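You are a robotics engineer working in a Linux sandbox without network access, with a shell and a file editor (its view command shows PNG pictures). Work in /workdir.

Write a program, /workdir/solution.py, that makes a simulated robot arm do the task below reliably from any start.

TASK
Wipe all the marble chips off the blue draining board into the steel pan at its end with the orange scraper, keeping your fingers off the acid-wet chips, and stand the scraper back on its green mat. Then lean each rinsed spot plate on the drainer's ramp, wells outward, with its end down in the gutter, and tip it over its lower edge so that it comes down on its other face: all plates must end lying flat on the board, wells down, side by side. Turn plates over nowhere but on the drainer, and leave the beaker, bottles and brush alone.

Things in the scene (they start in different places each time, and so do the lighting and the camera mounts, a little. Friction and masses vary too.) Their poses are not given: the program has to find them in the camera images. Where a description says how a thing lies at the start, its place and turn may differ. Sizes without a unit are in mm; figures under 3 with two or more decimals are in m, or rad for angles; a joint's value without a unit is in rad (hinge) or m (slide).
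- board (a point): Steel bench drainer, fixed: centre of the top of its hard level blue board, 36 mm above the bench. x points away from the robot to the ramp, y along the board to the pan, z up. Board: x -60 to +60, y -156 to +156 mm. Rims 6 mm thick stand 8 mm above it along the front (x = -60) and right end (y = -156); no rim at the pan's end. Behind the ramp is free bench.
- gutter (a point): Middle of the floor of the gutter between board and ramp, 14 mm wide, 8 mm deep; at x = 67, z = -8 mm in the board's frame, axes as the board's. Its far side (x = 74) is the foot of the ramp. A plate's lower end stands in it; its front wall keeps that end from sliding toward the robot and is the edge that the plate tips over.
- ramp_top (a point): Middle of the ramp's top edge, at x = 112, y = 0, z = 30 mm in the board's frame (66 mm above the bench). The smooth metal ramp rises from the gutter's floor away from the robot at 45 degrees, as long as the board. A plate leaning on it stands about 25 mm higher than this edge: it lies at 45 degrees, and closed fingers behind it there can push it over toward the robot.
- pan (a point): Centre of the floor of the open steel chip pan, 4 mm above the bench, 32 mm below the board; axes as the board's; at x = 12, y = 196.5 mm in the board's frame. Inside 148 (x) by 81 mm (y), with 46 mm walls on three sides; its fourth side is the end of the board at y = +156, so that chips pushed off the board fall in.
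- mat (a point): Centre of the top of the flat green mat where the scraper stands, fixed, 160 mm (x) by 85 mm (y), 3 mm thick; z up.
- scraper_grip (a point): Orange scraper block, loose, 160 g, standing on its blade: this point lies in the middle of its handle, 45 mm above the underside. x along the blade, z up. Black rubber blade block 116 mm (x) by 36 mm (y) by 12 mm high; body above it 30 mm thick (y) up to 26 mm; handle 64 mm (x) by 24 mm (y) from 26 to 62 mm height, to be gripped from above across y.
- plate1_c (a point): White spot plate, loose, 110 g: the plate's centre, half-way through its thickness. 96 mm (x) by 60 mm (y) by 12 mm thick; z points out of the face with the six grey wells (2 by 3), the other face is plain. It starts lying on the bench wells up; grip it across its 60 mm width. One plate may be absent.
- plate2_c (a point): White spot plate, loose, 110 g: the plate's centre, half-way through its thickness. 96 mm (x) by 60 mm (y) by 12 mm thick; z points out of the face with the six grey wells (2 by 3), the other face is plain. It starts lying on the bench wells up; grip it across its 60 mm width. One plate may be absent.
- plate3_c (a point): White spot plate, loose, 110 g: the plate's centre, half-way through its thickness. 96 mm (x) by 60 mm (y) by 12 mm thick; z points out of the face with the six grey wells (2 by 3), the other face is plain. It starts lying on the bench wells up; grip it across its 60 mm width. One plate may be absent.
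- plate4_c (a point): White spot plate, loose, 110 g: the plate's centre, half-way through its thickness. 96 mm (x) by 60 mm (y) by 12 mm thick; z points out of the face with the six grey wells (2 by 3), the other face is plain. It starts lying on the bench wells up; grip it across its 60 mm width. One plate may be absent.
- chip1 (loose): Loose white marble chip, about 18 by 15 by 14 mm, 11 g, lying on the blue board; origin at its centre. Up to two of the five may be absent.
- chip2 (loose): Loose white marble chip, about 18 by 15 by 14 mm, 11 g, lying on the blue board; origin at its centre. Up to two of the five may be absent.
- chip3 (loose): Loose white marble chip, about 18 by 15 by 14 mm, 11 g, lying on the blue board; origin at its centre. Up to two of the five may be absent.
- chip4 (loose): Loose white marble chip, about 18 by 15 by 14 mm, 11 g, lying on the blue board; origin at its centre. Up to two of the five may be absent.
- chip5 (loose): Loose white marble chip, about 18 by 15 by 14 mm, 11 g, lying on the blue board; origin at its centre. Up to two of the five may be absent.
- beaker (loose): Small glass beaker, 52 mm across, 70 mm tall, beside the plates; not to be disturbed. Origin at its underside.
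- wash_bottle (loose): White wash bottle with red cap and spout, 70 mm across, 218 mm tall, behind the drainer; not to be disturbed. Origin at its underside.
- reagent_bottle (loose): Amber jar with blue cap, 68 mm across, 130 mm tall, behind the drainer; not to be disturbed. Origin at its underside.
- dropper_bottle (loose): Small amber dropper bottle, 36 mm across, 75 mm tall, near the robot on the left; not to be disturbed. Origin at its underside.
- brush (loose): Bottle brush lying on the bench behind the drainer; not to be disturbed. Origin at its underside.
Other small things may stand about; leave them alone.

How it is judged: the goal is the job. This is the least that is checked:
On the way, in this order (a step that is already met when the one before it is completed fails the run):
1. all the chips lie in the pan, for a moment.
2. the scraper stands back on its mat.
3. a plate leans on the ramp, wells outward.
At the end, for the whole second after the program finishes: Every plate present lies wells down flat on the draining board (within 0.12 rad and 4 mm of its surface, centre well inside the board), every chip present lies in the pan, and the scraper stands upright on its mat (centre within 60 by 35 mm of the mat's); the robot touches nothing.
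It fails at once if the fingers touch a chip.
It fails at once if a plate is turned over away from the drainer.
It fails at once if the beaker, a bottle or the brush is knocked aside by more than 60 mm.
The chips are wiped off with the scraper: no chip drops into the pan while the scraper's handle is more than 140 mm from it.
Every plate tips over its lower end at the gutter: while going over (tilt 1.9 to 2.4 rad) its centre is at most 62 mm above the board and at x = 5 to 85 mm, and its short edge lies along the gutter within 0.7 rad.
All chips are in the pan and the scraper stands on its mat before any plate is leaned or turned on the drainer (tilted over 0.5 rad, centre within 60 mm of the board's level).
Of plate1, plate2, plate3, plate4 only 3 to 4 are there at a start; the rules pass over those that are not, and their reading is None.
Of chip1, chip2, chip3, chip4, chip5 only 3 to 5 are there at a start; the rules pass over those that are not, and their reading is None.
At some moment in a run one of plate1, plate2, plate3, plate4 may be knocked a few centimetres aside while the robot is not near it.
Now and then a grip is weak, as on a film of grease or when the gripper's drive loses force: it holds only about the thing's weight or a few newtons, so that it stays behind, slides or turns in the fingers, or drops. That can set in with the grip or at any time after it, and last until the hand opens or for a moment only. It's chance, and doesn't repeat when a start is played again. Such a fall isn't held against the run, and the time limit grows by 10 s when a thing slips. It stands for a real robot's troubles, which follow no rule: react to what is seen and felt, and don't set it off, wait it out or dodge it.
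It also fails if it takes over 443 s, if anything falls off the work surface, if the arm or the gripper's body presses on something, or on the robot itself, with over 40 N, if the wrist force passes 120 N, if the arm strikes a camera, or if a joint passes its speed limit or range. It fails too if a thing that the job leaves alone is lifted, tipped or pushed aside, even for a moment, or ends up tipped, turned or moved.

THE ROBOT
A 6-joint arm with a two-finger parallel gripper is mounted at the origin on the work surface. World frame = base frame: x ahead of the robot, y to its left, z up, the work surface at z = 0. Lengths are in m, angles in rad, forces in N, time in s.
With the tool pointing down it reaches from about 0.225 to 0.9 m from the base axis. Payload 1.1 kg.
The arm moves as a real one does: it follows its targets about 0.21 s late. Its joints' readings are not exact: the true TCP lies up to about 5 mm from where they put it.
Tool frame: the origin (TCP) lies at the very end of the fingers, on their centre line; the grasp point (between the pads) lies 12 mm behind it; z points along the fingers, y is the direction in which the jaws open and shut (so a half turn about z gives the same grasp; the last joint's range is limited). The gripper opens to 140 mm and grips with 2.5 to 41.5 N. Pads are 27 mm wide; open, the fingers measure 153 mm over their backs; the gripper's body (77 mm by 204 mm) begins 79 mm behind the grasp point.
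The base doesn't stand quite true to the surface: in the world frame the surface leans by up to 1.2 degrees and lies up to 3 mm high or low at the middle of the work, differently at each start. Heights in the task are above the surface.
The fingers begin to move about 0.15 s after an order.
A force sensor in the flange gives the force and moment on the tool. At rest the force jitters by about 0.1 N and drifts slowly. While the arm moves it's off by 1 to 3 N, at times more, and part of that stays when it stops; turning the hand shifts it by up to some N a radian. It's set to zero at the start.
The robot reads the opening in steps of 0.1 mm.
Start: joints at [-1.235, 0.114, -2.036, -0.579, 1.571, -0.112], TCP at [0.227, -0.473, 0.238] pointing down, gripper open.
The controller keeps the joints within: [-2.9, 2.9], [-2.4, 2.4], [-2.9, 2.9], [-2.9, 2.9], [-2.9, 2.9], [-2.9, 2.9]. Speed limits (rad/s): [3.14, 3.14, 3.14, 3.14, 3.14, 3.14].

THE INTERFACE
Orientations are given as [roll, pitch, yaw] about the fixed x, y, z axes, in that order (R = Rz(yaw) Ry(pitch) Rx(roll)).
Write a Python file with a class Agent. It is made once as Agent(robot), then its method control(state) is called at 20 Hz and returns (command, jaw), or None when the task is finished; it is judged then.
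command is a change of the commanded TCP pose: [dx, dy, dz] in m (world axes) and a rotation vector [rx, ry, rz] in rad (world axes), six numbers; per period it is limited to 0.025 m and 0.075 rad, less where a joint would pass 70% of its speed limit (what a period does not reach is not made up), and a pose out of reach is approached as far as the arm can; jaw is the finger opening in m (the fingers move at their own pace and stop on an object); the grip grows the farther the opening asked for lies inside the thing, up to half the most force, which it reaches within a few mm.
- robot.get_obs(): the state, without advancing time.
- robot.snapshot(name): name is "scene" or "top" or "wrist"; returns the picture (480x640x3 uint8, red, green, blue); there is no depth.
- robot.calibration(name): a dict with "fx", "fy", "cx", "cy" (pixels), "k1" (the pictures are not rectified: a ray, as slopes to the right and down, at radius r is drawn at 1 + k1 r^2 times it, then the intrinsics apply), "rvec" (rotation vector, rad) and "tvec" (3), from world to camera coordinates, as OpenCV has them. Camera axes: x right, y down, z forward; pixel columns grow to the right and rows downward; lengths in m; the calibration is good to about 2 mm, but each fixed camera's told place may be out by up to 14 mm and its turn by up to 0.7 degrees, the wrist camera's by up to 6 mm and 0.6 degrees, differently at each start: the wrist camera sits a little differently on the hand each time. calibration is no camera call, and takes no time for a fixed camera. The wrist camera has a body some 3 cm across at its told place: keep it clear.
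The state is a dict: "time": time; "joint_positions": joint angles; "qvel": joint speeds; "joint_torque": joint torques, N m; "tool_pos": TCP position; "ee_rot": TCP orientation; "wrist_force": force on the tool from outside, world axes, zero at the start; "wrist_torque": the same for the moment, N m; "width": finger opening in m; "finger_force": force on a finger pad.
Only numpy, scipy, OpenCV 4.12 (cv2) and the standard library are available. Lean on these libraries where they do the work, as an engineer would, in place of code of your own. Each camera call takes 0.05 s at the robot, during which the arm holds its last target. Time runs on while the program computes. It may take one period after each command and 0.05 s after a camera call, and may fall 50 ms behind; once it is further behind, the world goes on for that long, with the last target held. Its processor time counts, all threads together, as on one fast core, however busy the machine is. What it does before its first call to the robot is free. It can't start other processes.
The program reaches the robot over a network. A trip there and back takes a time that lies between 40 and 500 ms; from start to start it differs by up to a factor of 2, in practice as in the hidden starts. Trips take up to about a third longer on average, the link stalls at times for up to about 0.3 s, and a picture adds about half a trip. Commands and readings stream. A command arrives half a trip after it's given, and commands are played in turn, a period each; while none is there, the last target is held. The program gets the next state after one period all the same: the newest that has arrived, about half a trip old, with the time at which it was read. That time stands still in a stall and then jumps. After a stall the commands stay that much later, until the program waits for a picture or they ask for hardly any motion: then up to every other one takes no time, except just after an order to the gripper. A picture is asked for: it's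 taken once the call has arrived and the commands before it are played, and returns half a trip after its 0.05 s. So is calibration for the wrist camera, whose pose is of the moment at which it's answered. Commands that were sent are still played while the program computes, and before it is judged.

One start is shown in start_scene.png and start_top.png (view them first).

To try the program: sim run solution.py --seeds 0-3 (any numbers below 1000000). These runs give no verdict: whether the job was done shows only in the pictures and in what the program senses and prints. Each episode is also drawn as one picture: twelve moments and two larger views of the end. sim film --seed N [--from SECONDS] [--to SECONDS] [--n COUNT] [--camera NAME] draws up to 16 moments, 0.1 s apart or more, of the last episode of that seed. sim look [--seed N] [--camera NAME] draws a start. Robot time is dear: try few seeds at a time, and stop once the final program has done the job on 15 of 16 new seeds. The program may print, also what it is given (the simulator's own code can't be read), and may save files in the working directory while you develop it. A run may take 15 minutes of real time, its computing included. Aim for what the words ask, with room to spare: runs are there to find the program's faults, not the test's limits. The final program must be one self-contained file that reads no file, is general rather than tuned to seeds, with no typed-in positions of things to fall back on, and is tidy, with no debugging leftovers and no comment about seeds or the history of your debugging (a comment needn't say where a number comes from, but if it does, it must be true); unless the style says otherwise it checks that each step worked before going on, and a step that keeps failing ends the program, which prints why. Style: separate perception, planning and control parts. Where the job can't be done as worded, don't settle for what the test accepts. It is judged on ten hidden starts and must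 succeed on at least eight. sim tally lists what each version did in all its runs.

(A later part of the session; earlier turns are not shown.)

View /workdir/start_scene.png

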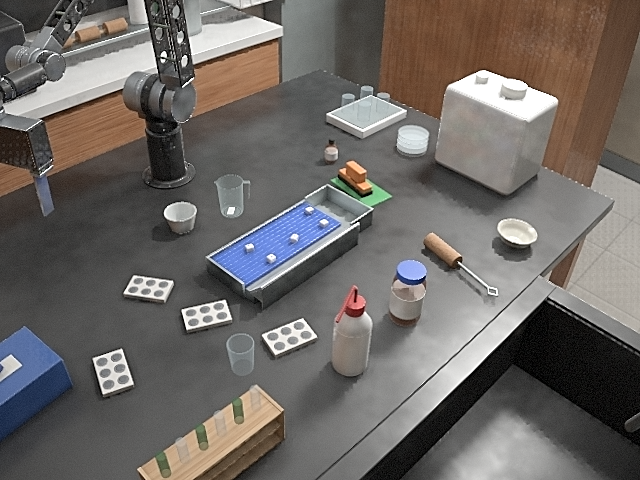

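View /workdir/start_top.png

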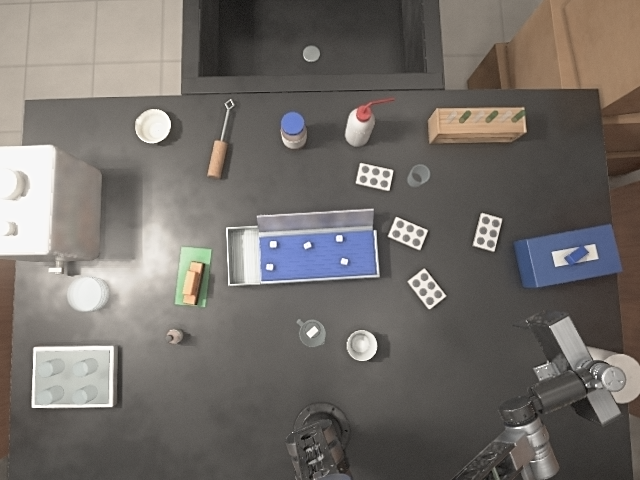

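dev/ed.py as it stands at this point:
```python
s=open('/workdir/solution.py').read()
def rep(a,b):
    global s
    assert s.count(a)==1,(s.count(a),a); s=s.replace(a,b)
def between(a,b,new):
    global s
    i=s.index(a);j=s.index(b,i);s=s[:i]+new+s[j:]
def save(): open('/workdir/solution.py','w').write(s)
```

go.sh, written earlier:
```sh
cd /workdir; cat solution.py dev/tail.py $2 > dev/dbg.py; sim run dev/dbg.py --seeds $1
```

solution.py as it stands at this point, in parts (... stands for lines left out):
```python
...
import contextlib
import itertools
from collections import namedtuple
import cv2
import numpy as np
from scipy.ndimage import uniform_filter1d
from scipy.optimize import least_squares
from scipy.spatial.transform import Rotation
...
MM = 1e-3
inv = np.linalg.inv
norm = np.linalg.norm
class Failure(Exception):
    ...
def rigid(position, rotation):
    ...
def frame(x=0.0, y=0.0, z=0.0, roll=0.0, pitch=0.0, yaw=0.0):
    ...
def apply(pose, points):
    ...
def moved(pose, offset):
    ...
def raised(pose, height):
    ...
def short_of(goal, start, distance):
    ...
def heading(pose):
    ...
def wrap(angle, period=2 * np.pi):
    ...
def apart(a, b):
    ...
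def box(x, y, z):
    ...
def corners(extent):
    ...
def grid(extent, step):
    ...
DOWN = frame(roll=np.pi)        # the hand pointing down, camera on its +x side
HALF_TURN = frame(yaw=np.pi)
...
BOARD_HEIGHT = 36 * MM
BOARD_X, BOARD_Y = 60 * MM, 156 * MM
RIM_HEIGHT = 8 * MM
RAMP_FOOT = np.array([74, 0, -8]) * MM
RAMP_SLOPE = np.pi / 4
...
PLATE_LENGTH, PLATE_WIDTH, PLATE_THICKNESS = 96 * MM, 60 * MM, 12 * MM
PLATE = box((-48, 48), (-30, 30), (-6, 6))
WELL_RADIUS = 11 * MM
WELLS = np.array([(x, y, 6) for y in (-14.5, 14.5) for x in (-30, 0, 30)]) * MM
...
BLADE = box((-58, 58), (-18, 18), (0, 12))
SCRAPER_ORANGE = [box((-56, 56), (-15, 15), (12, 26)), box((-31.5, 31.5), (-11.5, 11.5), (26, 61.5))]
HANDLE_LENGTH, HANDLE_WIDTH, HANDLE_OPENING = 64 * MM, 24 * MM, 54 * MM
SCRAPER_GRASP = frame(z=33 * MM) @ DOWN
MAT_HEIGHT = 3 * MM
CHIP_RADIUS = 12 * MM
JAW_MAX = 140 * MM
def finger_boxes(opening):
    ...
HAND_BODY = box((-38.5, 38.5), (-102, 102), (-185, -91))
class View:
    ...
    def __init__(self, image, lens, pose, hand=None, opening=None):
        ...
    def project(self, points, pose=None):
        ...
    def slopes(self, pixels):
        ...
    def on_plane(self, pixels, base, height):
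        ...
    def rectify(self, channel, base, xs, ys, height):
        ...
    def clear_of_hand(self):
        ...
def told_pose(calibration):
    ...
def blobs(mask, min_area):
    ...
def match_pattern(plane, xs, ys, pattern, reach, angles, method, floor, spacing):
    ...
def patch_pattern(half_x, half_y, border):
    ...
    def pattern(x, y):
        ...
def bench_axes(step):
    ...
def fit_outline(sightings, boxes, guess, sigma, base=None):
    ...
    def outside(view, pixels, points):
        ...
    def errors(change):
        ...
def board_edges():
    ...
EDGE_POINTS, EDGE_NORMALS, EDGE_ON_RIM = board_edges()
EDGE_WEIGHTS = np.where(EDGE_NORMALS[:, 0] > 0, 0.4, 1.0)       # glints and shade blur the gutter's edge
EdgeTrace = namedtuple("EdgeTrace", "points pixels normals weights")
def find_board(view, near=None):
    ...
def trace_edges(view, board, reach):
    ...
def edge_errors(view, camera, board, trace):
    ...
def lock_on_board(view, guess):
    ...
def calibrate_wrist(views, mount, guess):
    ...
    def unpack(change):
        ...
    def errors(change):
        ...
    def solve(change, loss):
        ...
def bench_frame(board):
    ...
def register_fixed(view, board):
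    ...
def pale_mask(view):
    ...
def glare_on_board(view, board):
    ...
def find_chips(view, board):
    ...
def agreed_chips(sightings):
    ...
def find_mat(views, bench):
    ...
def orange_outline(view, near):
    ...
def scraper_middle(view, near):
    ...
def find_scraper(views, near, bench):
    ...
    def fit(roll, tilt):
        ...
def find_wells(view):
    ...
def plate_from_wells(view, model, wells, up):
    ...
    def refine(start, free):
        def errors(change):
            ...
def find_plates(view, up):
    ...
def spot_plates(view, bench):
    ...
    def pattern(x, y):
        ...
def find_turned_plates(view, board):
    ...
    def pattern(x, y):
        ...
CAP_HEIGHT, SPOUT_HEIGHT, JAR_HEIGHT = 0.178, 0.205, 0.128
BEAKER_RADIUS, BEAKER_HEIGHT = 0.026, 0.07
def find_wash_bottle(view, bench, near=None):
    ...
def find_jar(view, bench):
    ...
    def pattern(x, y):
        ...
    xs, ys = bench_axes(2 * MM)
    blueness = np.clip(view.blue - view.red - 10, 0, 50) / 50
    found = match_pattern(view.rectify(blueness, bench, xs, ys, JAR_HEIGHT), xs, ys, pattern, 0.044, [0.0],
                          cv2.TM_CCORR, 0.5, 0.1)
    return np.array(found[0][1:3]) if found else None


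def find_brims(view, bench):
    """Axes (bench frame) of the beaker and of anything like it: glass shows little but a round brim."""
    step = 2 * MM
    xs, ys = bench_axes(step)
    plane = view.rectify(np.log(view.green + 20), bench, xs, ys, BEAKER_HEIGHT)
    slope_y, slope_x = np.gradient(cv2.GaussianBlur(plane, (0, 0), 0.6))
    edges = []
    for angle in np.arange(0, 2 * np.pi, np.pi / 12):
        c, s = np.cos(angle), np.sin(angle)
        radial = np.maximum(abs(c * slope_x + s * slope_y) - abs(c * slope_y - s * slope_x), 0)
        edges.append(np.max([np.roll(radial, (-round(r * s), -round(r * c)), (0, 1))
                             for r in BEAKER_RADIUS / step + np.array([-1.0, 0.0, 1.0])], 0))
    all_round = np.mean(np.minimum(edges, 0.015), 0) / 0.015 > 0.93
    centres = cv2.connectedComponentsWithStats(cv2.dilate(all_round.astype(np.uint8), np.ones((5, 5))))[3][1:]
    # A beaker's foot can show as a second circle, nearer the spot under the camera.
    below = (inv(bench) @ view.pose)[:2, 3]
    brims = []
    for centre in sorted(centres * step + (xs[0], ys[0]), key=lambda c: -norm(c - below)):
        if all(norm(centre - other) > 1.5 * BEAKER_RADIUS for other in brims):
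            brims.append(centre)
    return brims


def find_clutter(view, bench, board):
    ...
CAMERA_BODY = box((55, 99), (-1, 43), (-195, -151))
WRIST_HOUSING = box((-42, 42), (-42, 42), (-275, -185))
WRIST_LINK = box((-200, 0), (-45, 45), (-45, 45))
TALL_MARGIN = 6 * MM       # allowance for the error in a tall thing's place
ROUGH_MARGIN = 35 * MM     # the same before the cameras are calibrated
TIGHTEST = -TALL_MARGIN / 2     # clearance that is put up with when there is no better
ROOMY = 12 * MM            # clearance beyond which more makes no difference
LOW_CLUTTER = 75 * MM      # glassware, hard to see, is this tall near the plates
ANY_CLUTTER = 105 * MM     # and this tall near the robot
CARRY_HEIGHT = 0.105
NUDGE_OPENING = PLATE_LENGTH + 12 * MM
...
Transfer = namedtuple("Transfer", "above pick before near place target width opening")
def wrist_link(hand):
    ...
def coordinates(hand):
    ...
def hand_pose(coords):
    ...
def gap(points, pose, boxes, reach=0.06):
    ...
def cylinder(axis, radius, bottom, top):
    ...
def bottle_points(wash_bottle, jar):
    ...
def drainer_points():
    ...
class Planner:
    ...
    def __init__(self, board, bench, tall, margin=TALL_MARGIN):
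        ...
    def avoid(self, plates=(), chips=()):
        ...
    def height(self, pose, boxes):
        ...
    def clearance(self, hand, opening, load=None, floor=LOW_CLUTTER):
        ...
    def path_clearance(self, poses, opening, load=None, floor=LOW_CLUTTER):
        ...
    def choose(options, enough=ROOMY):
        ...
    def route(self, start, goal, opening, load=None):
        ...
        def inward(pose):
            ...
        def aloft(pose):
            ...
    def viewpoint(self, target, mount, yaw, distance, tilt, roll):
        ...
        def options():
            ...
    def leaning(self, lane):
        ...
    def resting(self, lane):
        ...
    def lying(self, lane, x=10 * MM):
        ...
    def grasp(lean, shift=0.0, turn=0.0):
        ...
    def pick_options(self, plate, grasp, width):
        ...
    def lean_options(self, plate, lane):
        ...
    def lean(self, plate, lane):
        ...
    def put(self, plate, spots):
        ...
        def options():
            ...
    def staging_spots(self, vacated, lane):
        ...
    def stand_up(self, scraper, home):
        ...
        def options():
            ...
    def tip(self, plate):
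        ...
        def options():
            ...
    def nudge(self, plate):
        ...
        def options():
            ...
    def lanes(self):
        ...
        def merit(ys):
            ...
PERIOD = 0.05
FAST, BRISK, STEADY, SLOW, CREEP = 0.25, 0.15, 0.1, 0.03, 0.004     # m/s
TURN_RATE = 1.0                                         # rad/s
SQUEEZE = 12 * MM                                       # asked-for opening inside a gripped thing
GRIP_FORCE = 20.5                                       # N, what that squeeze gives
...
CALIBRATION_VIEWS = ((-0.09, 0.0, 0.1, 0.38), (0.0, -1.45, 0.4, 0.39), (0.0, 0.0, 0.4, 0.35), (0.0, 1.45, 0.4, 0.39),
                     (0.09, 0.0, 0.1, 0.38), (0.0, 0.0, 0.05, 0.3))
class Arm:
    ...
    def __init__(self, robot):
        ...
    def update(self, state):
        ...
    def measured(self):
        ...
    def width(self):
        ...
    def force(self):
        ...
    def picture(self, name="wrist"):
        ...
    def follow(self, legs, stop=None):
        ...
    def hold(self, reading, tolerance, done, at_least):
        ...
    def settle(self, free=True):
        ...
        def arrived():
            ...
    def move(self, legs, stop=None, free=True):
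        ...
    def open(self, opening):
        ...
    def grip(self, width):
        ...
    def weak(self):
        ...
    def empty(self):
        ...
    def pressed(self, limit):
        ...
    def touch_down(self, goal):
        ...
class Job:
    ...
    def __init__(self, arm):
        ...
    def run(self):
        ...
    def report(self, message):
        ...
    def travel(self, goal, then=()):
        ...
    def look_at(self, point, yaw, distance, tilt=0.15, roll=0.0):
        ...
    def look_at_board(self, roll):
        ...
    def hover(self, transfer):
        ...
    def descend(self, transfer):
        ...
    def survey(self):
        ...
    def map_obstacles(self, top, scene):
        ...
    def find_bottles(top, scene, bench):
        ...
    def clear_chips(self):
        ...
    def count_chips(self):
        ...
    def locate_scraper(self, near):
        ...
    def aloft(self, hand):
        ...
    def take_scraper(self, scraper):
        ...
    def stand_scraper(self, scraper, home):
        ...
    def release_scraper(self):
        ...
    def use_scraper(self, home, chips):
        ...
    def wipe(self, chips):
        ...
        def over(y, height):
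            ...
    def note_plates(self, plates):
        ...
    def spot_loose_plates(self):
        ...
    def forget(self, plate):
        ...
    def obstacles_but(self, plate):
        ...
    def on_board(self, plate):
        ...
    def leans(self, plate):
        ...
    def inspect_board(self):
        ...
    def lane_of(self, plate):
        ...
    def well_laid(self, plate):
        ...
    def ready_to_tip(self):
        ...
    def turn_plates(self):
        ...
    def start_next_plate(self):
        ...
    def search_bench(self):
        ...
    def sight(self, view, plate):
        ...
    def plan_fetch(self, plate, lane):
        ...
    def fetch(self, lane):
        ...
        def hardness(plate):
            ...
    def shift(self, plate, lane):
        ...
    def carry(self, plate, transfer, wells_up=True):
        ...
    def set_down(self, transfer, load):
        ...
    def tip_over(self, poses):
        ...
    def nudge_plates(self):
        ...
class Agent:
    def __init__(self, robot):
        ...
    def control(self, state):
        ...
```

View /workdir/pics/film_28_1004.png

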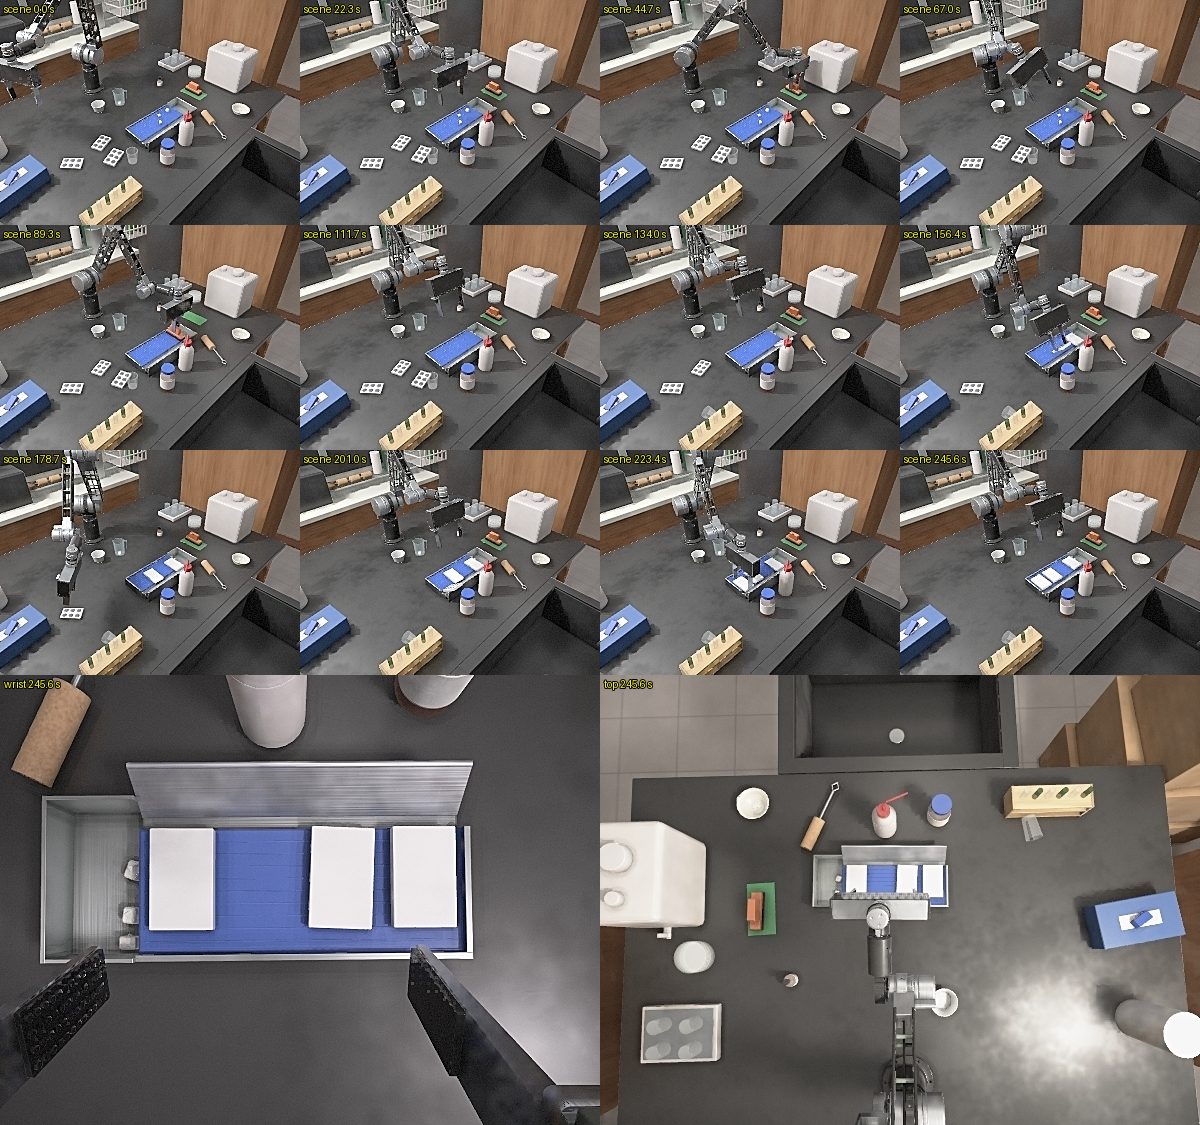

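```bash
cd /workdir; cat /tmp/bash_jobs.1000/6faa2f38471f/stdout | grep -v "^$" | head -130; sim film --seed 1004 --from 113 --to 125 --n 16 --camera scene; sim look --seed 1004 --camera top
```

```text
picture: /workdir/pics/part_1_1004.png
picture: /workdir/pics/look_87.png
cat: /tmp/bash_jobs.1000/6faa2f38471f/stdout: No such file or directory
```

View /workdir/pics/part_1_1004.png

View /workdir/pics/look_87.png

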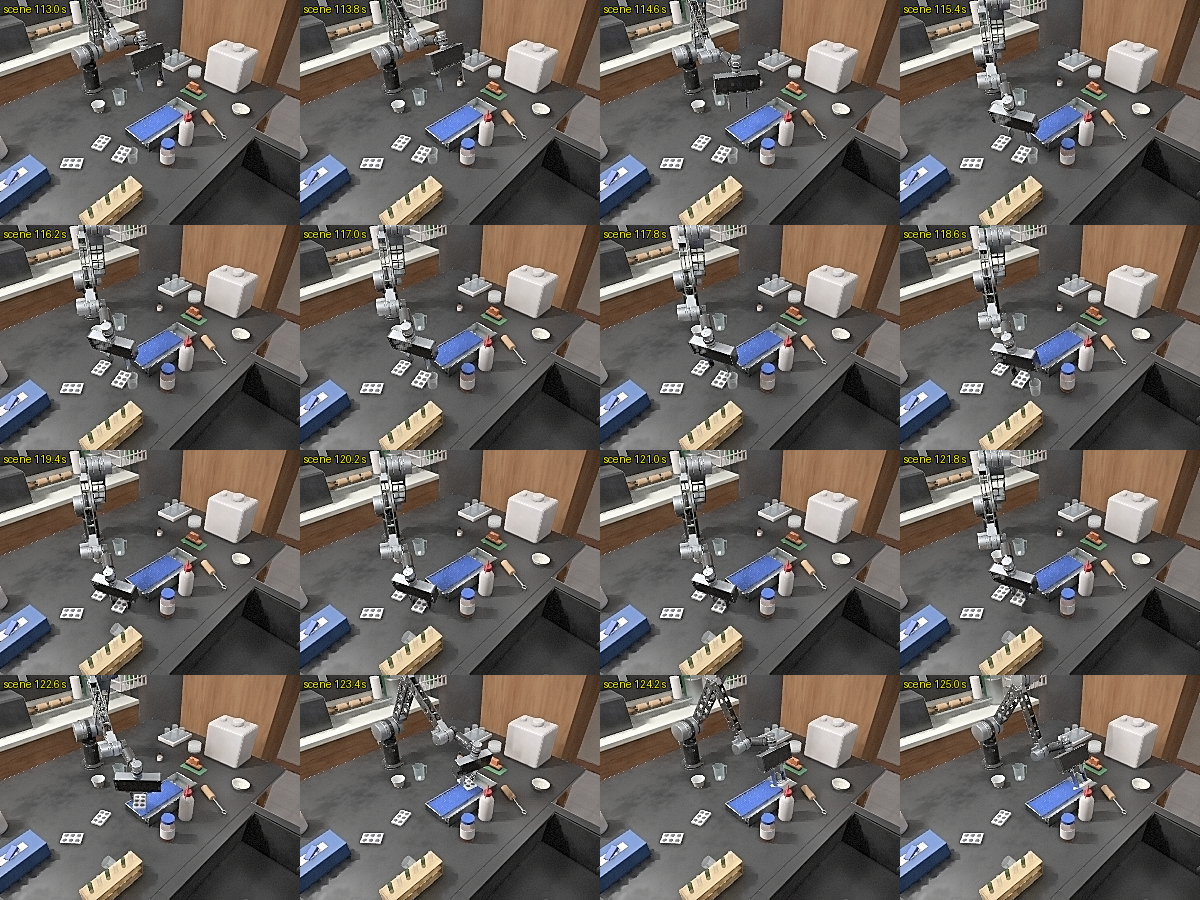

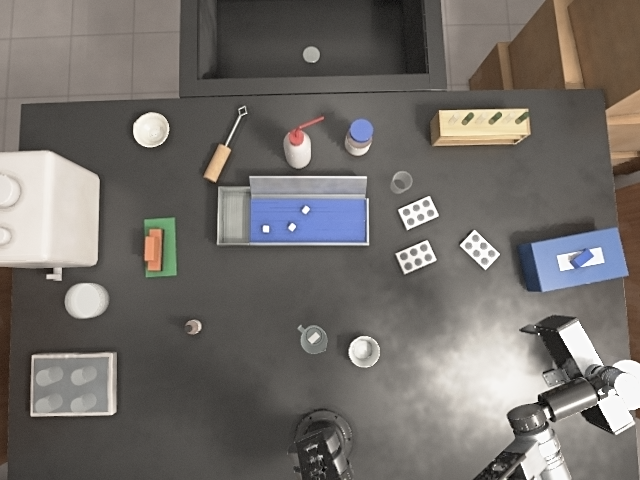

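```bash
cd /workdir; cat > dev/p1.py <<'E'

def run(self):
    yield from self.survey()
    yield from self.locate_scraper(self.mat)
    self.spot_loose_plates()
    top=View(*SHOTS[-1][2:5])
    print('brims',[(a*1000).round() for a in find_brims(top,self.bench)])
    print('plates',[six(inv(self.bench)@p)[[0,1,5]] for p in self.loose])
    print('glass',(len(self.planner.tall)-len(self.tall))/240)
    def carry(plate,transfer,wells_up=True):
        print('plate',six(inv(self.bench)@plate),'pick',six(inv(self.bench)@transfer.pick@DOWN),'above',six(inv(self.bench)@transfer.above@DOWN),transfer.opening,transfer.width, self.planner.path_clearance([transfer.pick,transfer.above],transfer.opening))
        yield from ()
    self.carry=carry
    yield from self.fetch(self.lanes[0][0])
Job.run=run
E
bash dev/go.sh 1004 dev/p1.py; cat dev/show.py; ls dev dev/d | head -150
```

```text
seed 1004: ran (41.93 s, 3.28 s of it while the program computed)
  peaks (forces smoothed over 0.04 s; joint_speed as a share of its limit): {'wrist_N': 0.8, 'joint_speed': 0.44}
  printed:
       25.0 #8 board [573.8  22.7  33.2   0.5  -0.1  -1.9] mount [-0.6 -5.9  4.1  0.1 -0.2  0.6] lanes [(112, True), (36, False), (-40, True), (-116, True)]
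       34.2 #10 scraper [510.4 437.9   5.1   0.    0.   -2. ]
    brims [array([ 806., -127.]), array([792.,  46.]), array([ 664., -228.]), array([139., 170.]), array([336., 286.]), array([ 240., -102.]), array([247., 111.]), array([257.,   8.])]
    plates [array([ 602.5, -242.5,  112.5]), array([ 467.5, -265. ,  112.5]), array([ 482.5, -440. ,   45. ])]
    glass 0.0
    plate [ 604.  -244.2    6.3    0.     0.   -68.3] pick [ 603.  -241.8    5.7   -0.    14.9  -68.3] above [ 603.3 -241.   105.    -0.    14.9  -68.3] 0.08 0.06 0.012
    tag 0370
seed 1004 drawn, picture: /workdir/pics/film_29_1004.png
1 run
import sys,pickle;sys.path.insert(0,'.')
from solution import *
np.set_printoptions(precision=2,suppress=True,linewidth=200)
def six(T): return np.r_[T[:3,3]*1000,np.degrees(Rotation.from_matrix(T[:3,:3]).as_euler('xyz'))]
def load(tag):
    D=pickle.load(open('dev/d/r%s.pkl'%tag,'rb')); D['V']=[View(*s[2:]) for s in D['shots']]; return D
def sheet(ims,n=3,out='dev/d/m.png'):
    ims=list(ims)+[ims[0]*0]*(-len(ims)%n); cv2.imwrite(out,np.vstack([np.hstack(ims[i:i+n]) for i in range(0,len(ims),n)])[...,::-1])
def trace(D,a,b,k=1):
    for st,p,j in D['log'][::k]:
        if a<st['time']<b: print('%.2f'%st['time'],apply(inv(D['board']),st['tool_pos'])*1000,'w %.1f jaw %.0f ff %.1f'%(st['width']*1000,j*1000,st['finger_force']),st['wrist_force'])
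if __name__=='__main__':
    D=load(sys.argv[1]); ims=[]
    for i in sys.argv[2:]:
        if ':' in i: trace(D,*map(float,i.split(':')[:2]),int((i.split(':')+[1])[2])); continue
        t=i.endswith('t'); i=int(i.rstrip('t')); im=D['V'][i].image.copy(); cv2.putText(im,'%d %.1f'%(i,D['shots'][i][1]),(5,470),0,.6,(255,255,0),2)
        if t:
            for u in D['V'][i].project(D['tall']).astype(int): cv2.circle(im,tuple(u),1,(0,255,0))
        ims.append(im)
    if ims: sheet(ims)
dev:
a1.py
a2.py
a3.py
a4.py
a5.py
a6.py
d
dbg.py
dbg1.py
dbg2.py
dbg3.py
drop.tmpl
ed.py
f1.py
f2.py
f3.py
go.sh
grips.py
looks.txt
o1.txt
o2.txt
o3.txt
p1.py
p2.py
show.py
t1.py
t2.py
t3.py
t4.py
t5.py
tail.py

dev/d:
cal.pkl
m.png
m0.png
m1.png
p1.pkl
p1_0.png
p1_1.png
p1_2.png
p1_3.png
p1_4.png
p1_5.png
p2_27.pkl
r0370.pkl
r1874.pkl
r2072.pkl
r3528.pkl
r5752.pkl
r6613.pkl
r6711.pkl
r6712.pkl
r7779.pkl
r8128.pkl
r9168.pkl
```

```bash
cd /workdir; head -5 dev/looks.txt; wc -l dev/looks.txt; grep -l find_brims dev/*.py; cat dev/t5.py dev/a6.py | head -90; python dev/show.py 0370 11 12 13 13t; python -c "
import sys;sys.path.insert(0,'dev')
from show import *
D=load('0370');print([(s[0],s[1]) for s in D['shots']])"
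```

View /workdir/dev/d/m.png

```text
/workdir/pics/look_5.png
/workdir/pics/look_6.png
/workdir/pics/look_7.png
/workdir/pics/look_8.png
/workdir/pics/look_9.png
80 dev/looks.txt
dev/dbg.py
dev/dbg1.py
dev/dbg2.py
dev/dbg3.py
dev/p1.py
dev/t4.py
from show import *
for tag in ('3528','7779','5752','1874','6711','6613'):
    D=load(tag);V=D['V'];M,B=calibrate_wrist(V[2:8],D['m0'],find_board(V[0]));print(six(inv(D['mount'])@M),six(inv(D['board'])@B))
import pickle,numpy as np,cv2
np.set_printoptions(precision=2,suppress=True,linewidth=200)
V,M,K=pickle.load(open('dev/d/cal.pkl','rb'))
log,shots=pickle.load(open('dev/d/p2_27.pkl','rb'))
z=lambda im:cv2.resize(im,(600,600),interpolation=2)
cv2.imwrite('dev/d/m.png',np.vstack([np.hstack([z(V[8][0][0:150,480:630]),z(V[9][0][50:200,190:340]),z(V[7][0][190:340,260:410])]),np.hstack([z(V[11][0][230:450,160:380]),z(V[10][0][160:360,180:380]),z(V[12][0][150:450,130:430])])])[...,::-1])
[('top', 0.1583), ('scene', 0.1583), ('wrist', 5.4417), ('wrist', 8.7917), ('wrist', 12.2333), ('wrist', 15.4667), ('wrist', 18.9667), ('wrist', 21.5583), ('wrist', 24.9667), ('wrist', 31.0667), ('wrist', 34.2417), ('scene', 34.2417), ('top', 34.2417), ('wrist', 40.375)]
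```

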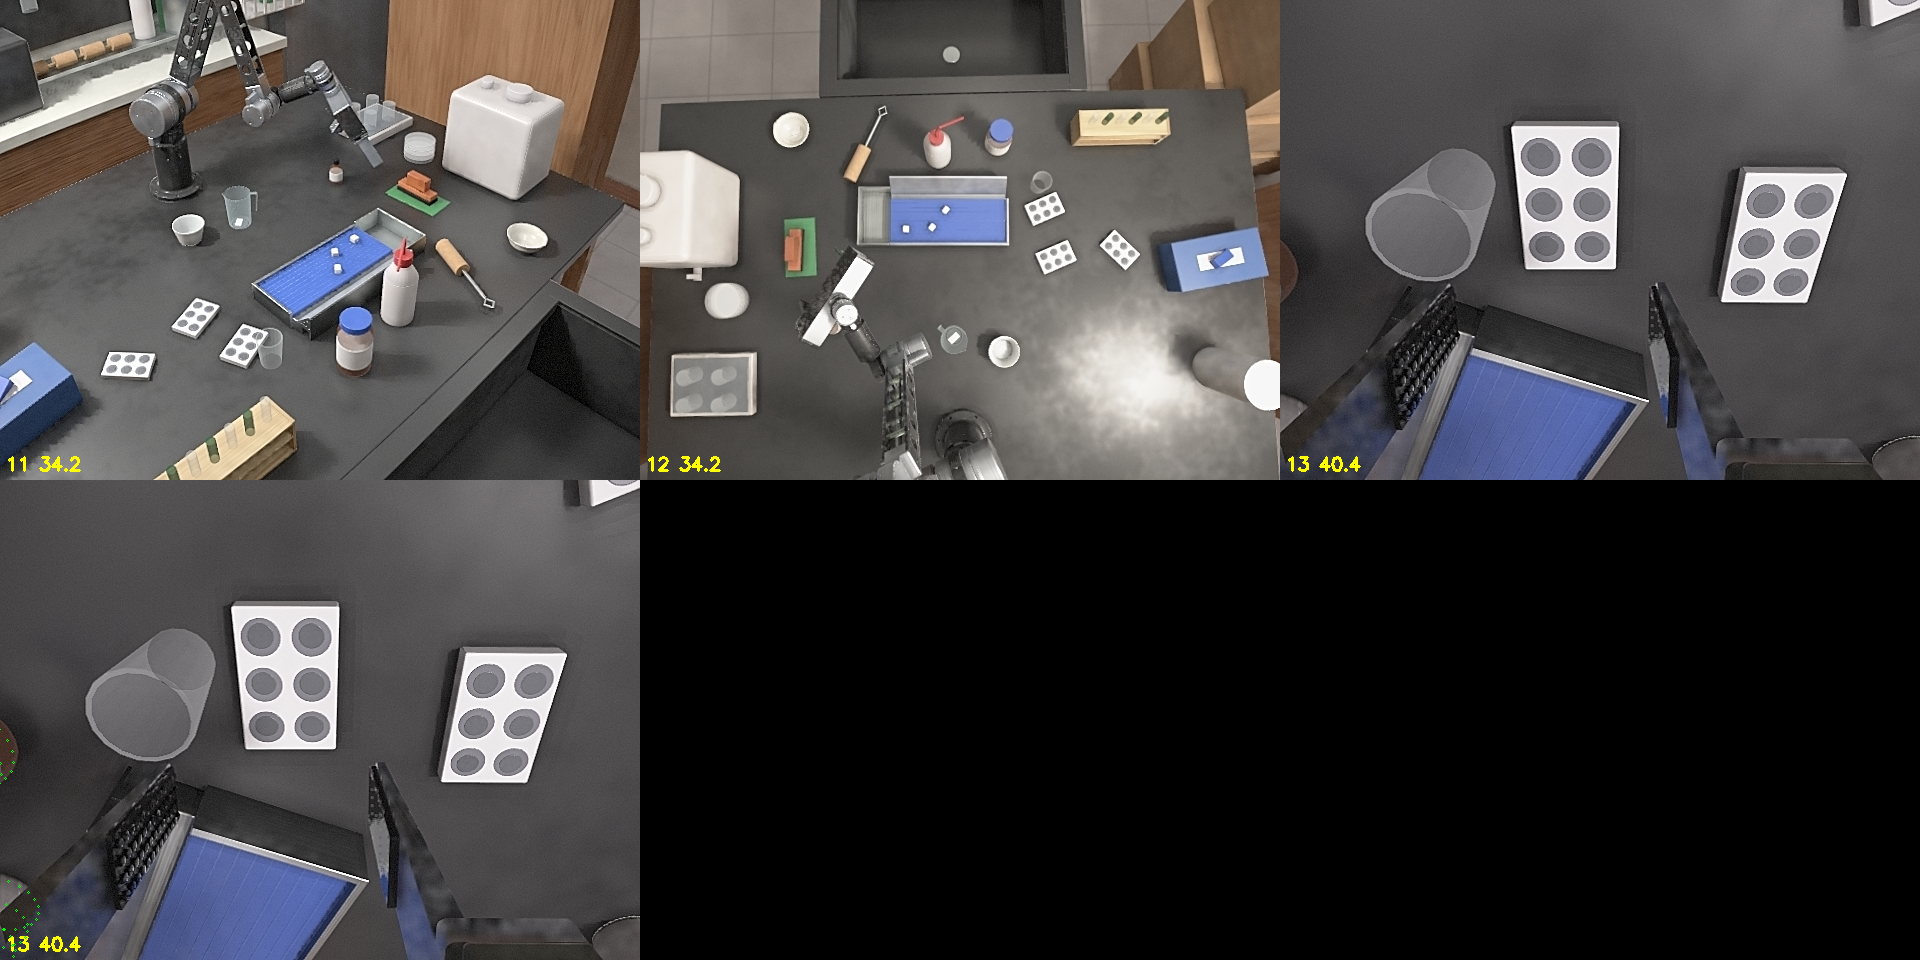

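```bash
cd /workdir/dev; cp ../solution.py v15.py; cat t4.py; cat > e1.py <<'E'
from ed import *
rep('''def find_brims(view, bench):
    """Axes (bench frame) of the beaker and of anything like it: glass shows little but a round brim."""
    step = 2 * MM
    xs, ys = bench_axes(step)
    plane = view.rectify(np.log(view.green + 20), bench, xs, ys, BEAKER_HEIGHT)
''','''def find_brims(view, bench, near=None):
    """Axes (bench frame) of the beaker and of anything like it: glass shows little but a round brim.

    The whole bench is searched, or only the surroundings of a place near.
    """
    step = 2 * MM
    xs, ys = bench_axes(step) if near is None else near[:, None] + np.arange(-0.17, 0.17, step)
    plane = view.rectify(np.log(view.green + 20), bench, xs, ys, BEAKER_HEIGHT)
''')
save()
E
python e1.py; cd ..; cat > dev/t6.py <<'E'
from show import *
import glob,time
ims=[]
for f in sorted(glob.glob('dev/d/r*.pkl')):
    D=load(f[7:11]); bench=bench_frame(D['board'])
    tops=[v for v,s in zip(D['V'],D['shots']) if s[0]=='top'][1:2]
    if not tops: continue
    tb=find_brims(tops[0],bench)
    print(f,'top',[(b*1000).round() for b in tb if b[1]<-0.1])
    for i,(v,s) in enumerate(zip(D['V'],D['shots'])):
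        if s[0]!='wrist' or i<11: continue
        P=[p for p in find_plates(v,bench) if (inv(D['board'])@p)[1,3]<-0.19]
        if not P: continue
        p=min(P,key=lambda p:norm(p[:2,3]-v.hand[:2,3])); c=(inv(bench)@p)[:2,3]
        t=time.process_time(); B=find_brims(v,bench,c); t=time.process_time()-t
        vis=[(b*1000).round() for b in tb if norm(b-c)<0.14]
        print('  ',i,(c*1000).round(),'wrist',[(b*1000).round() for b in B],'top near',vis,'%.2f'%t)
        if vis or B:
            im=v.image.copy()
            for col,L in (((0,255,0),B),((255,0,0),tb)):
              for b in L:
                if norm(b-c)<0.2:
                  for u in v.project(apply(bench,cylinder(b,BEAKER_RADIUS,.07,.07))).astype(int): cv2.circle(im,tuple(u),2,col,-1)
            cv2.putText(im,f[7:11]+' %d'%i,(5,470),0,1,(255,255,0),2); ims.append(cv2.resize(im,(480,360),interpolation=cv2.INTER_AREA))
sheet(ims[:16],4)
E
python dev/t6.py
```

View /workdir/dev/d/m.png

```text
from show import *
for tag in ("1874",):
    D=load(tag);V=D['V'];B=D['board'];bench=bench_frame(B)
    for i,v in enumerate(V):
        if i>20 and v.hand is not None and v.opening>.13 and norm(apply(inv(B),v.pose[:3,3])[:2])<.2: print(tag,i,[six(inv(B)@p)[[0,1,5]].round(1).tolist() for p in find_turned_plates(v,B)])
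L=D['shots'][0][3];out=[]
for f in [l.strip() for l in open('dev/looks.txt')][:80]:
    v=View(cv2.imread(f)[...,::-1].copy(),L,told_pose(L));im=v.image.copy()
    pl=spot_plates(v,frame())
    for p in pl: cv2.circle(im,tuple(v.project(p[:3,3]).astype(int)),3,(255,0,255),-1)
    for p in find_brims(v,frame()): cv2.circle(im,tuple(v.project(np.r_[p,.07]).astype(int)),13,(0,255,0),1)
    w=find_wash_bottle(v,frame());j=find_jar(v,frame())
    if w: cv2.line(im,tuple(v.project(np.r_[w[0],.178]).astype(int)),tuple(v.project(np.r_[w[1],.205]).astype(int)),(0,255,255))
    else: print('no wash',f)
    if j is None: print('no jar',f)
    find_board(v)
    out.append(im[90:330,290:530])
sheet(out[:40],8);sheet(out[40:],8,'dev/d/m0.png')
dev/d/r0370.pkl top [array([ 806., -127.]), array([ 664., -228.]), array([ 240., -102.])]
   13 [ 604. -244.] wrist [array([ 666., -104.]), array([ 657., -150.]), array([ 506., -280.]), array([ 670., -230.]), array([ 606., -260.])] top near [array([ 664., -228.])] 0.01
dev/d/r1874.pkl top [array([ 814., -122.]), array([ 727., -226.]), array([ 239., -101.])]
   11 [ 651. -292.] wrist [array([ 515., -252.]), array([ 727., -225.]), array([ 633., -231.]), array([ 667., -198.])] top near [array([ 727., -226.])] 0.01
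   14 [ 652. -290.] wrist [array([ 545., -283.]), array([ 588., -274.]), array([ 647., -262.])] top near [array([ 727., -226.])] 0.01
   20 [ 651. -292.] wrist [array([ 524., -260.]), array([ 728., -225.]), array([ 633., -233.]), array([ 667., -200.])] top near [array([ 727., -226.])] 0.01
   21 [ 651. -292.] wrist [array([ 524., -260.]), array([ 726., -225.]), array([ 567., -244.]), array([ 633., -232.])] top near [array([ 727., -226.])] 0.01
   22 [ 651. -291.] wrist [array([ 715., -175.]), array([ 730., -224.]), array([ 783., -367.]), array([ 729., -389.]), array([ 628., -310.]), array([ 537., -342.])] top near [array([ 727., -226.])] 0.01
   24 [ 523. -329.] wrist [array([ 524., -260.])] top near [] 0.01
   25 [ 523. -329.] wrist [array([ 524., -260.])] top near [] 0.01
   26 [ 524. -327.] wrist [array([ 435., -275.]), array([ 542., -326.])] top near [] 0.01
   27 [ 524. -326.] wrist [array([ 384., -269.]), array([ 534., -323.])] top near [] 0.01
   28 [ 523. -328.] wrist [array([ 524., -260.])] top near [] 0.01
   29 [ 524. -326.] wrist [array([ 437., -276.]), array([ 568., -317.])] top near [] 0.01
   33 [ 352. -249.] wrist [array([ 300., -165.]), array([ 366., -272.])] top near [] 0.01
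dev/d/r2072.pkl top [array([ 808., -102.]), array([ 630., -269.]), array([ 482., -268.]), array([ 234., -103.]), array([ 424., -170.])]
   11 [ 469. -283.] wrist [array([ 573., -335.]), array([ 471., -229.])] top near [array([ 482., -268.]), array([ 424., -170.])] 0.01
   17 [ 469. -283.] wrist [array([ 320., -261.]), array([ 561., -335.]), array([ 470., -229.])] top near [array([ 482., -268.]), array([ 424., -170.])] 0.01
   24 [ 469. -283.] wrist [array([ 561., -335.]), array([ 471., -229.])] top near [array([ 482., -268.]), array([ 424., -170.])] 0.01
   32 [ 471. -282.] wrist [array([ 480., -263.]), array([ 467., -185.])] top near [array([ 482., -268.]), array([ 424., -170.])] 0.01
   39 [ 471. -282.] wrist [array([ 541., -192.]), array([ 486., -285.]), array([ 564., -386.])] top near [array([ 482., -268.]), array([ 424., -170.])] 0.01
   43 [ 549. -407.] wrist [array([ 552., -422.])] top near [] 0.01
dev/d/r3528.pkl top [array([ 726., -324.]), array([ 235., -107.]), array([ 448., -148.])]
   11 [ 466. -158.] wrist [array([ 600., -212.]), array([ 478., -182.]), array([ 470., -100.]), array([411., -35.])] top near [array([ 448., -148.])] 0.01
   14 [ 468. -157.] wrist [array([465., -24.]), array([ 493., -136.]), array([594., -44.])] top near [array([ 448., -148.])] 0.01
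   20 [ 466. -154.] wrist [array([ 599., -211.]), array([ 499., -182.]), array([470., -98.]), array([416., -33.])] top near [array([ 448., -148.])] 0.01
   21 [ 466. -154.] wrist [array([ 600., -212.]), array([ 499., -183.]), array([470., -98.]), array([408., -36.])] top near [array([ 448., -148.])] 0.01
   22 [ 668. -195.] wrist [array([736., -81.]), array([ 598., -125.]), array([ 716., -123.]), array([ 531., -193.]), array([ 528., -246.]), array([ 656., -165.]), array([ 670., -213.])] top near [] 0.01
   24 [ 467. -154.] wrist [array([ 599., -212.]), array([ 499., -183.]), array([356., -65.]), array([470., -97.]), array([413., -34.]), array([459., -14.])] top near [array([ 448., -148.])] 0.01
   25 [ 467. -154.] wrist [array([ 600., -211.]), array([ 499., -183.]), array([470., -97.]), array([437., -26.])] top near [array([ 448., -148.])] 0.01
   26 [ 483. -240.] wrist [array([ 585., -128.]), array([ 514., -126.]), array([ 466., -203.]), array([ 483., -256.])] top near [array([ 448., -148.])] 0.01
   28 [ 466. -154.] wrist [array([ 598., -211.]), array([356., -64.]), array([470., -97.]), array([435., -26.])] top near [array([ 448., -148.])] 0.01
   29 [ 466. -154.] wrist [array([ 599., -211.]), array([356., -64.]), array([470., -97.]), array([434., -28.])] top near [array([ 448., -148.])] 0.01
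   30 [ 469. -153.] wrist [array([526., -60.]), array([ 486., -157.])] top near [array([ 448., -148.])] 0.01
   34 [ 618. -330.] wrist [array([ 721., -317.]), array([ 617., -312.])] top near [array([ 726., -324.])] 0.01
dev/d/r5752.pkl top [array([ 700., -293.]), array([ 787., -140.]), array([ 632., -118.]), array([ 238., -103.])]
   22 [ 637. -142.] wrist [array([ 709., -160.]), array([ 626., -158.])] top near [array([ 632., -118.])] 0.01
   30 [ 571. -257.] wrist [array([ 447., -317.]), array([ 465., -273.]), array([ 665., -187.]), array([ 526., -384.]), array([ 589., -281.])] top near [array([ 700., -293.])] 0.01
   34 [ 388. -286.] wrist [array([ 235., -332.]), array([ 503., -345.]), array([ 400., -274.])] top near [] 0.01
   38 [ 504. -396.] wrist [array([ 424., -246.]), array([ 520., -410.])] top near [] 0.01
dev/d/r6613.pkl top [array([ 521., -426.]), array([ 829., -125.]), array([ 649., -299.]), array([ 242., -104.])]
   11 [ 575. -254.] wrist [array([ 649., -296.]), array([ 560., -198.])] top near [array([ 649., -299.])] 0.01
   18 [ 575. -253.] wrist [array([ 436., -211.]), array([ 551., -207.])] top near [array([ 649., -299.])] 0.01
   19 [ 575. -253.] wrist [array([ 437., -212.]), array([ 551., -207.]), array([ 437., -141.])] top near [array([ 649., -299.])] 0.01
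   20 [ 575. -253.] wrist [array([ 702., -165.]), array([ 659., -117.]), array([ 649., -298.]), array([ 559., -259.])] top near [array([ 649., -299.])] 0.01
   24 [ 397. -234.] wrist [array([ 285., -185.]), array([ 291., -340.]), array([ 398., -252.])] top near [] 0.01
   28 [ 526. -431.] wrist [array([ 530., -414.])] top near [array([ 521., -426.])] 0.01
dev/d/r6711.pkl top [array([ 797., -159.]), array([ 647., -318.]), array([ 506., -280.]), array([ 240., -107.]), array([ 446., -177.])]
   11 [ 461. -183.] wrist [array([ 451., -115.])] top near [array([ 506., -280.]), array([ 446., -177.])] 0.01
   14 [ 463. -183.] wrist [array([ 471., -152.])] top near [array([ 506., -280.]), array([ 446., -177.])] 0.01
   22 [ 464. -182.] wrist [array([328., -90.]), array([ 344., -146.]), array([ 507., -264.]), array([ 481., -182.])] top near [array([ 506., -280.]), array([ 446., -177.])] 0.01
   26 [ 499. -294.] wrist [array([ 448., -389.]), array([ 516., -298.])] top near [array([ 506., -280.]), array([ 446., -177.])] 0.01
   30 [ 381. -405.] wrist [array([ 388., -423.])] top near [] 0.01
   34 [ 672. -223.] wrist [array([ 666., -240.]), array([ 649., -320.])] top near [array([ 647., -318.])] 0.01
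   36 [ 464. -181.] wrist [array([ 323., -124.]), array([ 482., -182.])] top near [array([ 506., -280.]), array([ 446., -177.])] 0.01
dev/d/r6712.pkl top [array([ 702., -292.]), array([ 814., -104.]), array([ 235., -104.])]
   11 [ 519. -279.] wrist [array([ 501., -215.])] top near [] 0.01
   18 [ 519. -279.] wrist [array([ 499., -214.])] top near [] 0.01
   24 [ 519. -279.] wrist [array([ 500., -214.])] top near [] 0.01
   26 [ 521. -276.] wrist [array([ 527., -242.])] top near [] 0.01
   33 [ 519. -279.] wrist [array([ 500., -214.])] top near [] 0.01
   35 [ 521. -276.] wrist [array([ 526., -242.])] top near [] 0.01
   43 [ 521. -276.] wrist [array([ 543., -363.]), array([ 538., -271.])] top near [] 0.01
   50 [ 509. -395.] wrist [array([ 581., -277.]), array([ 511., -412.]), array([ 450., -462.])] top near [] 0.01
   54 [ 417. -457.] wrist [array([ 427., -441.])] top near [] 0.01
dev/d/r7779.pkl top [array([ 532., -476.]), array([ 693., -239.]), array([ 237., -104.])]
   11 [ 522. -233.] wrist [array([ 519., -154.])] top near [] 0.01
   22 [ 522. -233.] wrist [array([ 520., -157.])] top near [] 0.01
   24 [ 524. -231.] wrist [array([ 388., -155.]), array([ 386., -219.]), array([ 420., -325.]), array([ 536., -123.]), array([ 539., -231.]), array([ 611., -291.])] top near [] 0.01
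   28 [ 619. -315.] wrist [array([ 726., -358.]), array([ 680., -431.]), array([ 603., -314.])] top near [array([ 693., -239.])] 0.01
   32 [ 331. -393.] wrist [array([ 469., -415.]), array([ 343., -367.])] top near [] 0.01
   36 [ 514. -474.] wrist [array([ 526., -450.])] top near [array([ 532., -476.])] 0.01
   38 [ 525. -230.] wrist [array([ 539., -122.]), array([ 541., -229.])] top near [] 0.01
dev/d/r8128.pkl top [array([ 542., -414.]), array([ 829., -102.]), array([ 632., -251.])]
   15 [ 602. -123.] wrist [array([597., -98.])] top near [array([ 632., -251.])] 0.01
   22 [ 605. -120.] wrist [array([ 473., -206.]), array([ 640., -252.]), array([ 618., -109.])] top near [array([ 632., -251.])] 0.01
   26 [ 395. -264.] wrist [array([ 271., -131.]), array([ 315., -196.]), array([ 283., -316.]), array([ 409., -274.])] top near [] 0.01
   30 [ 552. -439.] wrist [array([ 565., -441.])] top near [array([ 542., -414.])] 0.01
   31 [ 550. -438.] wrist [array([ 561., -435.])] top near [array([ 542., -414.])] 0.01
   33 [ 551. -439.] wrist [array([ 411., -591.]), array([ 568., -438.])] top near [array([ 542., -414.])] 0.01
dev/d/r9168.pkl top [array([ 354., -360.]), array([ 618., -252.]), array([ 537., -282.]), array([ 238., -104.])]
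   11 [ 508. -181.] wrist [array([ 616., -195.]), array([ 605., -152.]), array([ 507., -135.]), array([400., -59.]), array([536., -97.])] top near [array([ 618., -252.]), array([ 537., -282.])] 0.01
   18 [ 508. -181.] wrist [array([ 377., -109.]), array([ 504., -154.]), array([434., -68.])] top near [array([ 618., -252.]), array([ 537., -282.])] 0.01
   19 [ 508. -181.] wrist [array([ 378., -150.]), array([ 504., -153.]), array([397., -89.]), array([ 535., -120.]), array([438., -75.]), array([472., -45.])] top near [array([ 618., -252.]), array([ 537., -282.])] 0.01
   20 [ 510. -180.] wrist [array([ 436., -299.]), array([ 538., -283.]), array([ 623., -228.]), array([ 526., -173.])] top near [array([ 618., -252.]), array([ 537., -282.])] 0.01
   25 [ 625. -252.] wrist [array([ 594., -145.]), array([ 589., -214.]), array([ 538., -285.]), array([ 625., -269.])] top near [array([ 618., -252.]), array([ 537., -282.])] 0.01
   30 [ 367. -369.] wrist [array([ 229., -315.]), array([ 384., -366.]), array([ 490., -417.])] top near [array([ 354., -360.])] 0.01
   34 [ 512. -462.] wrist [array([ 560., -355.]), array([ 515., -478.])] top near [] 0.01
```

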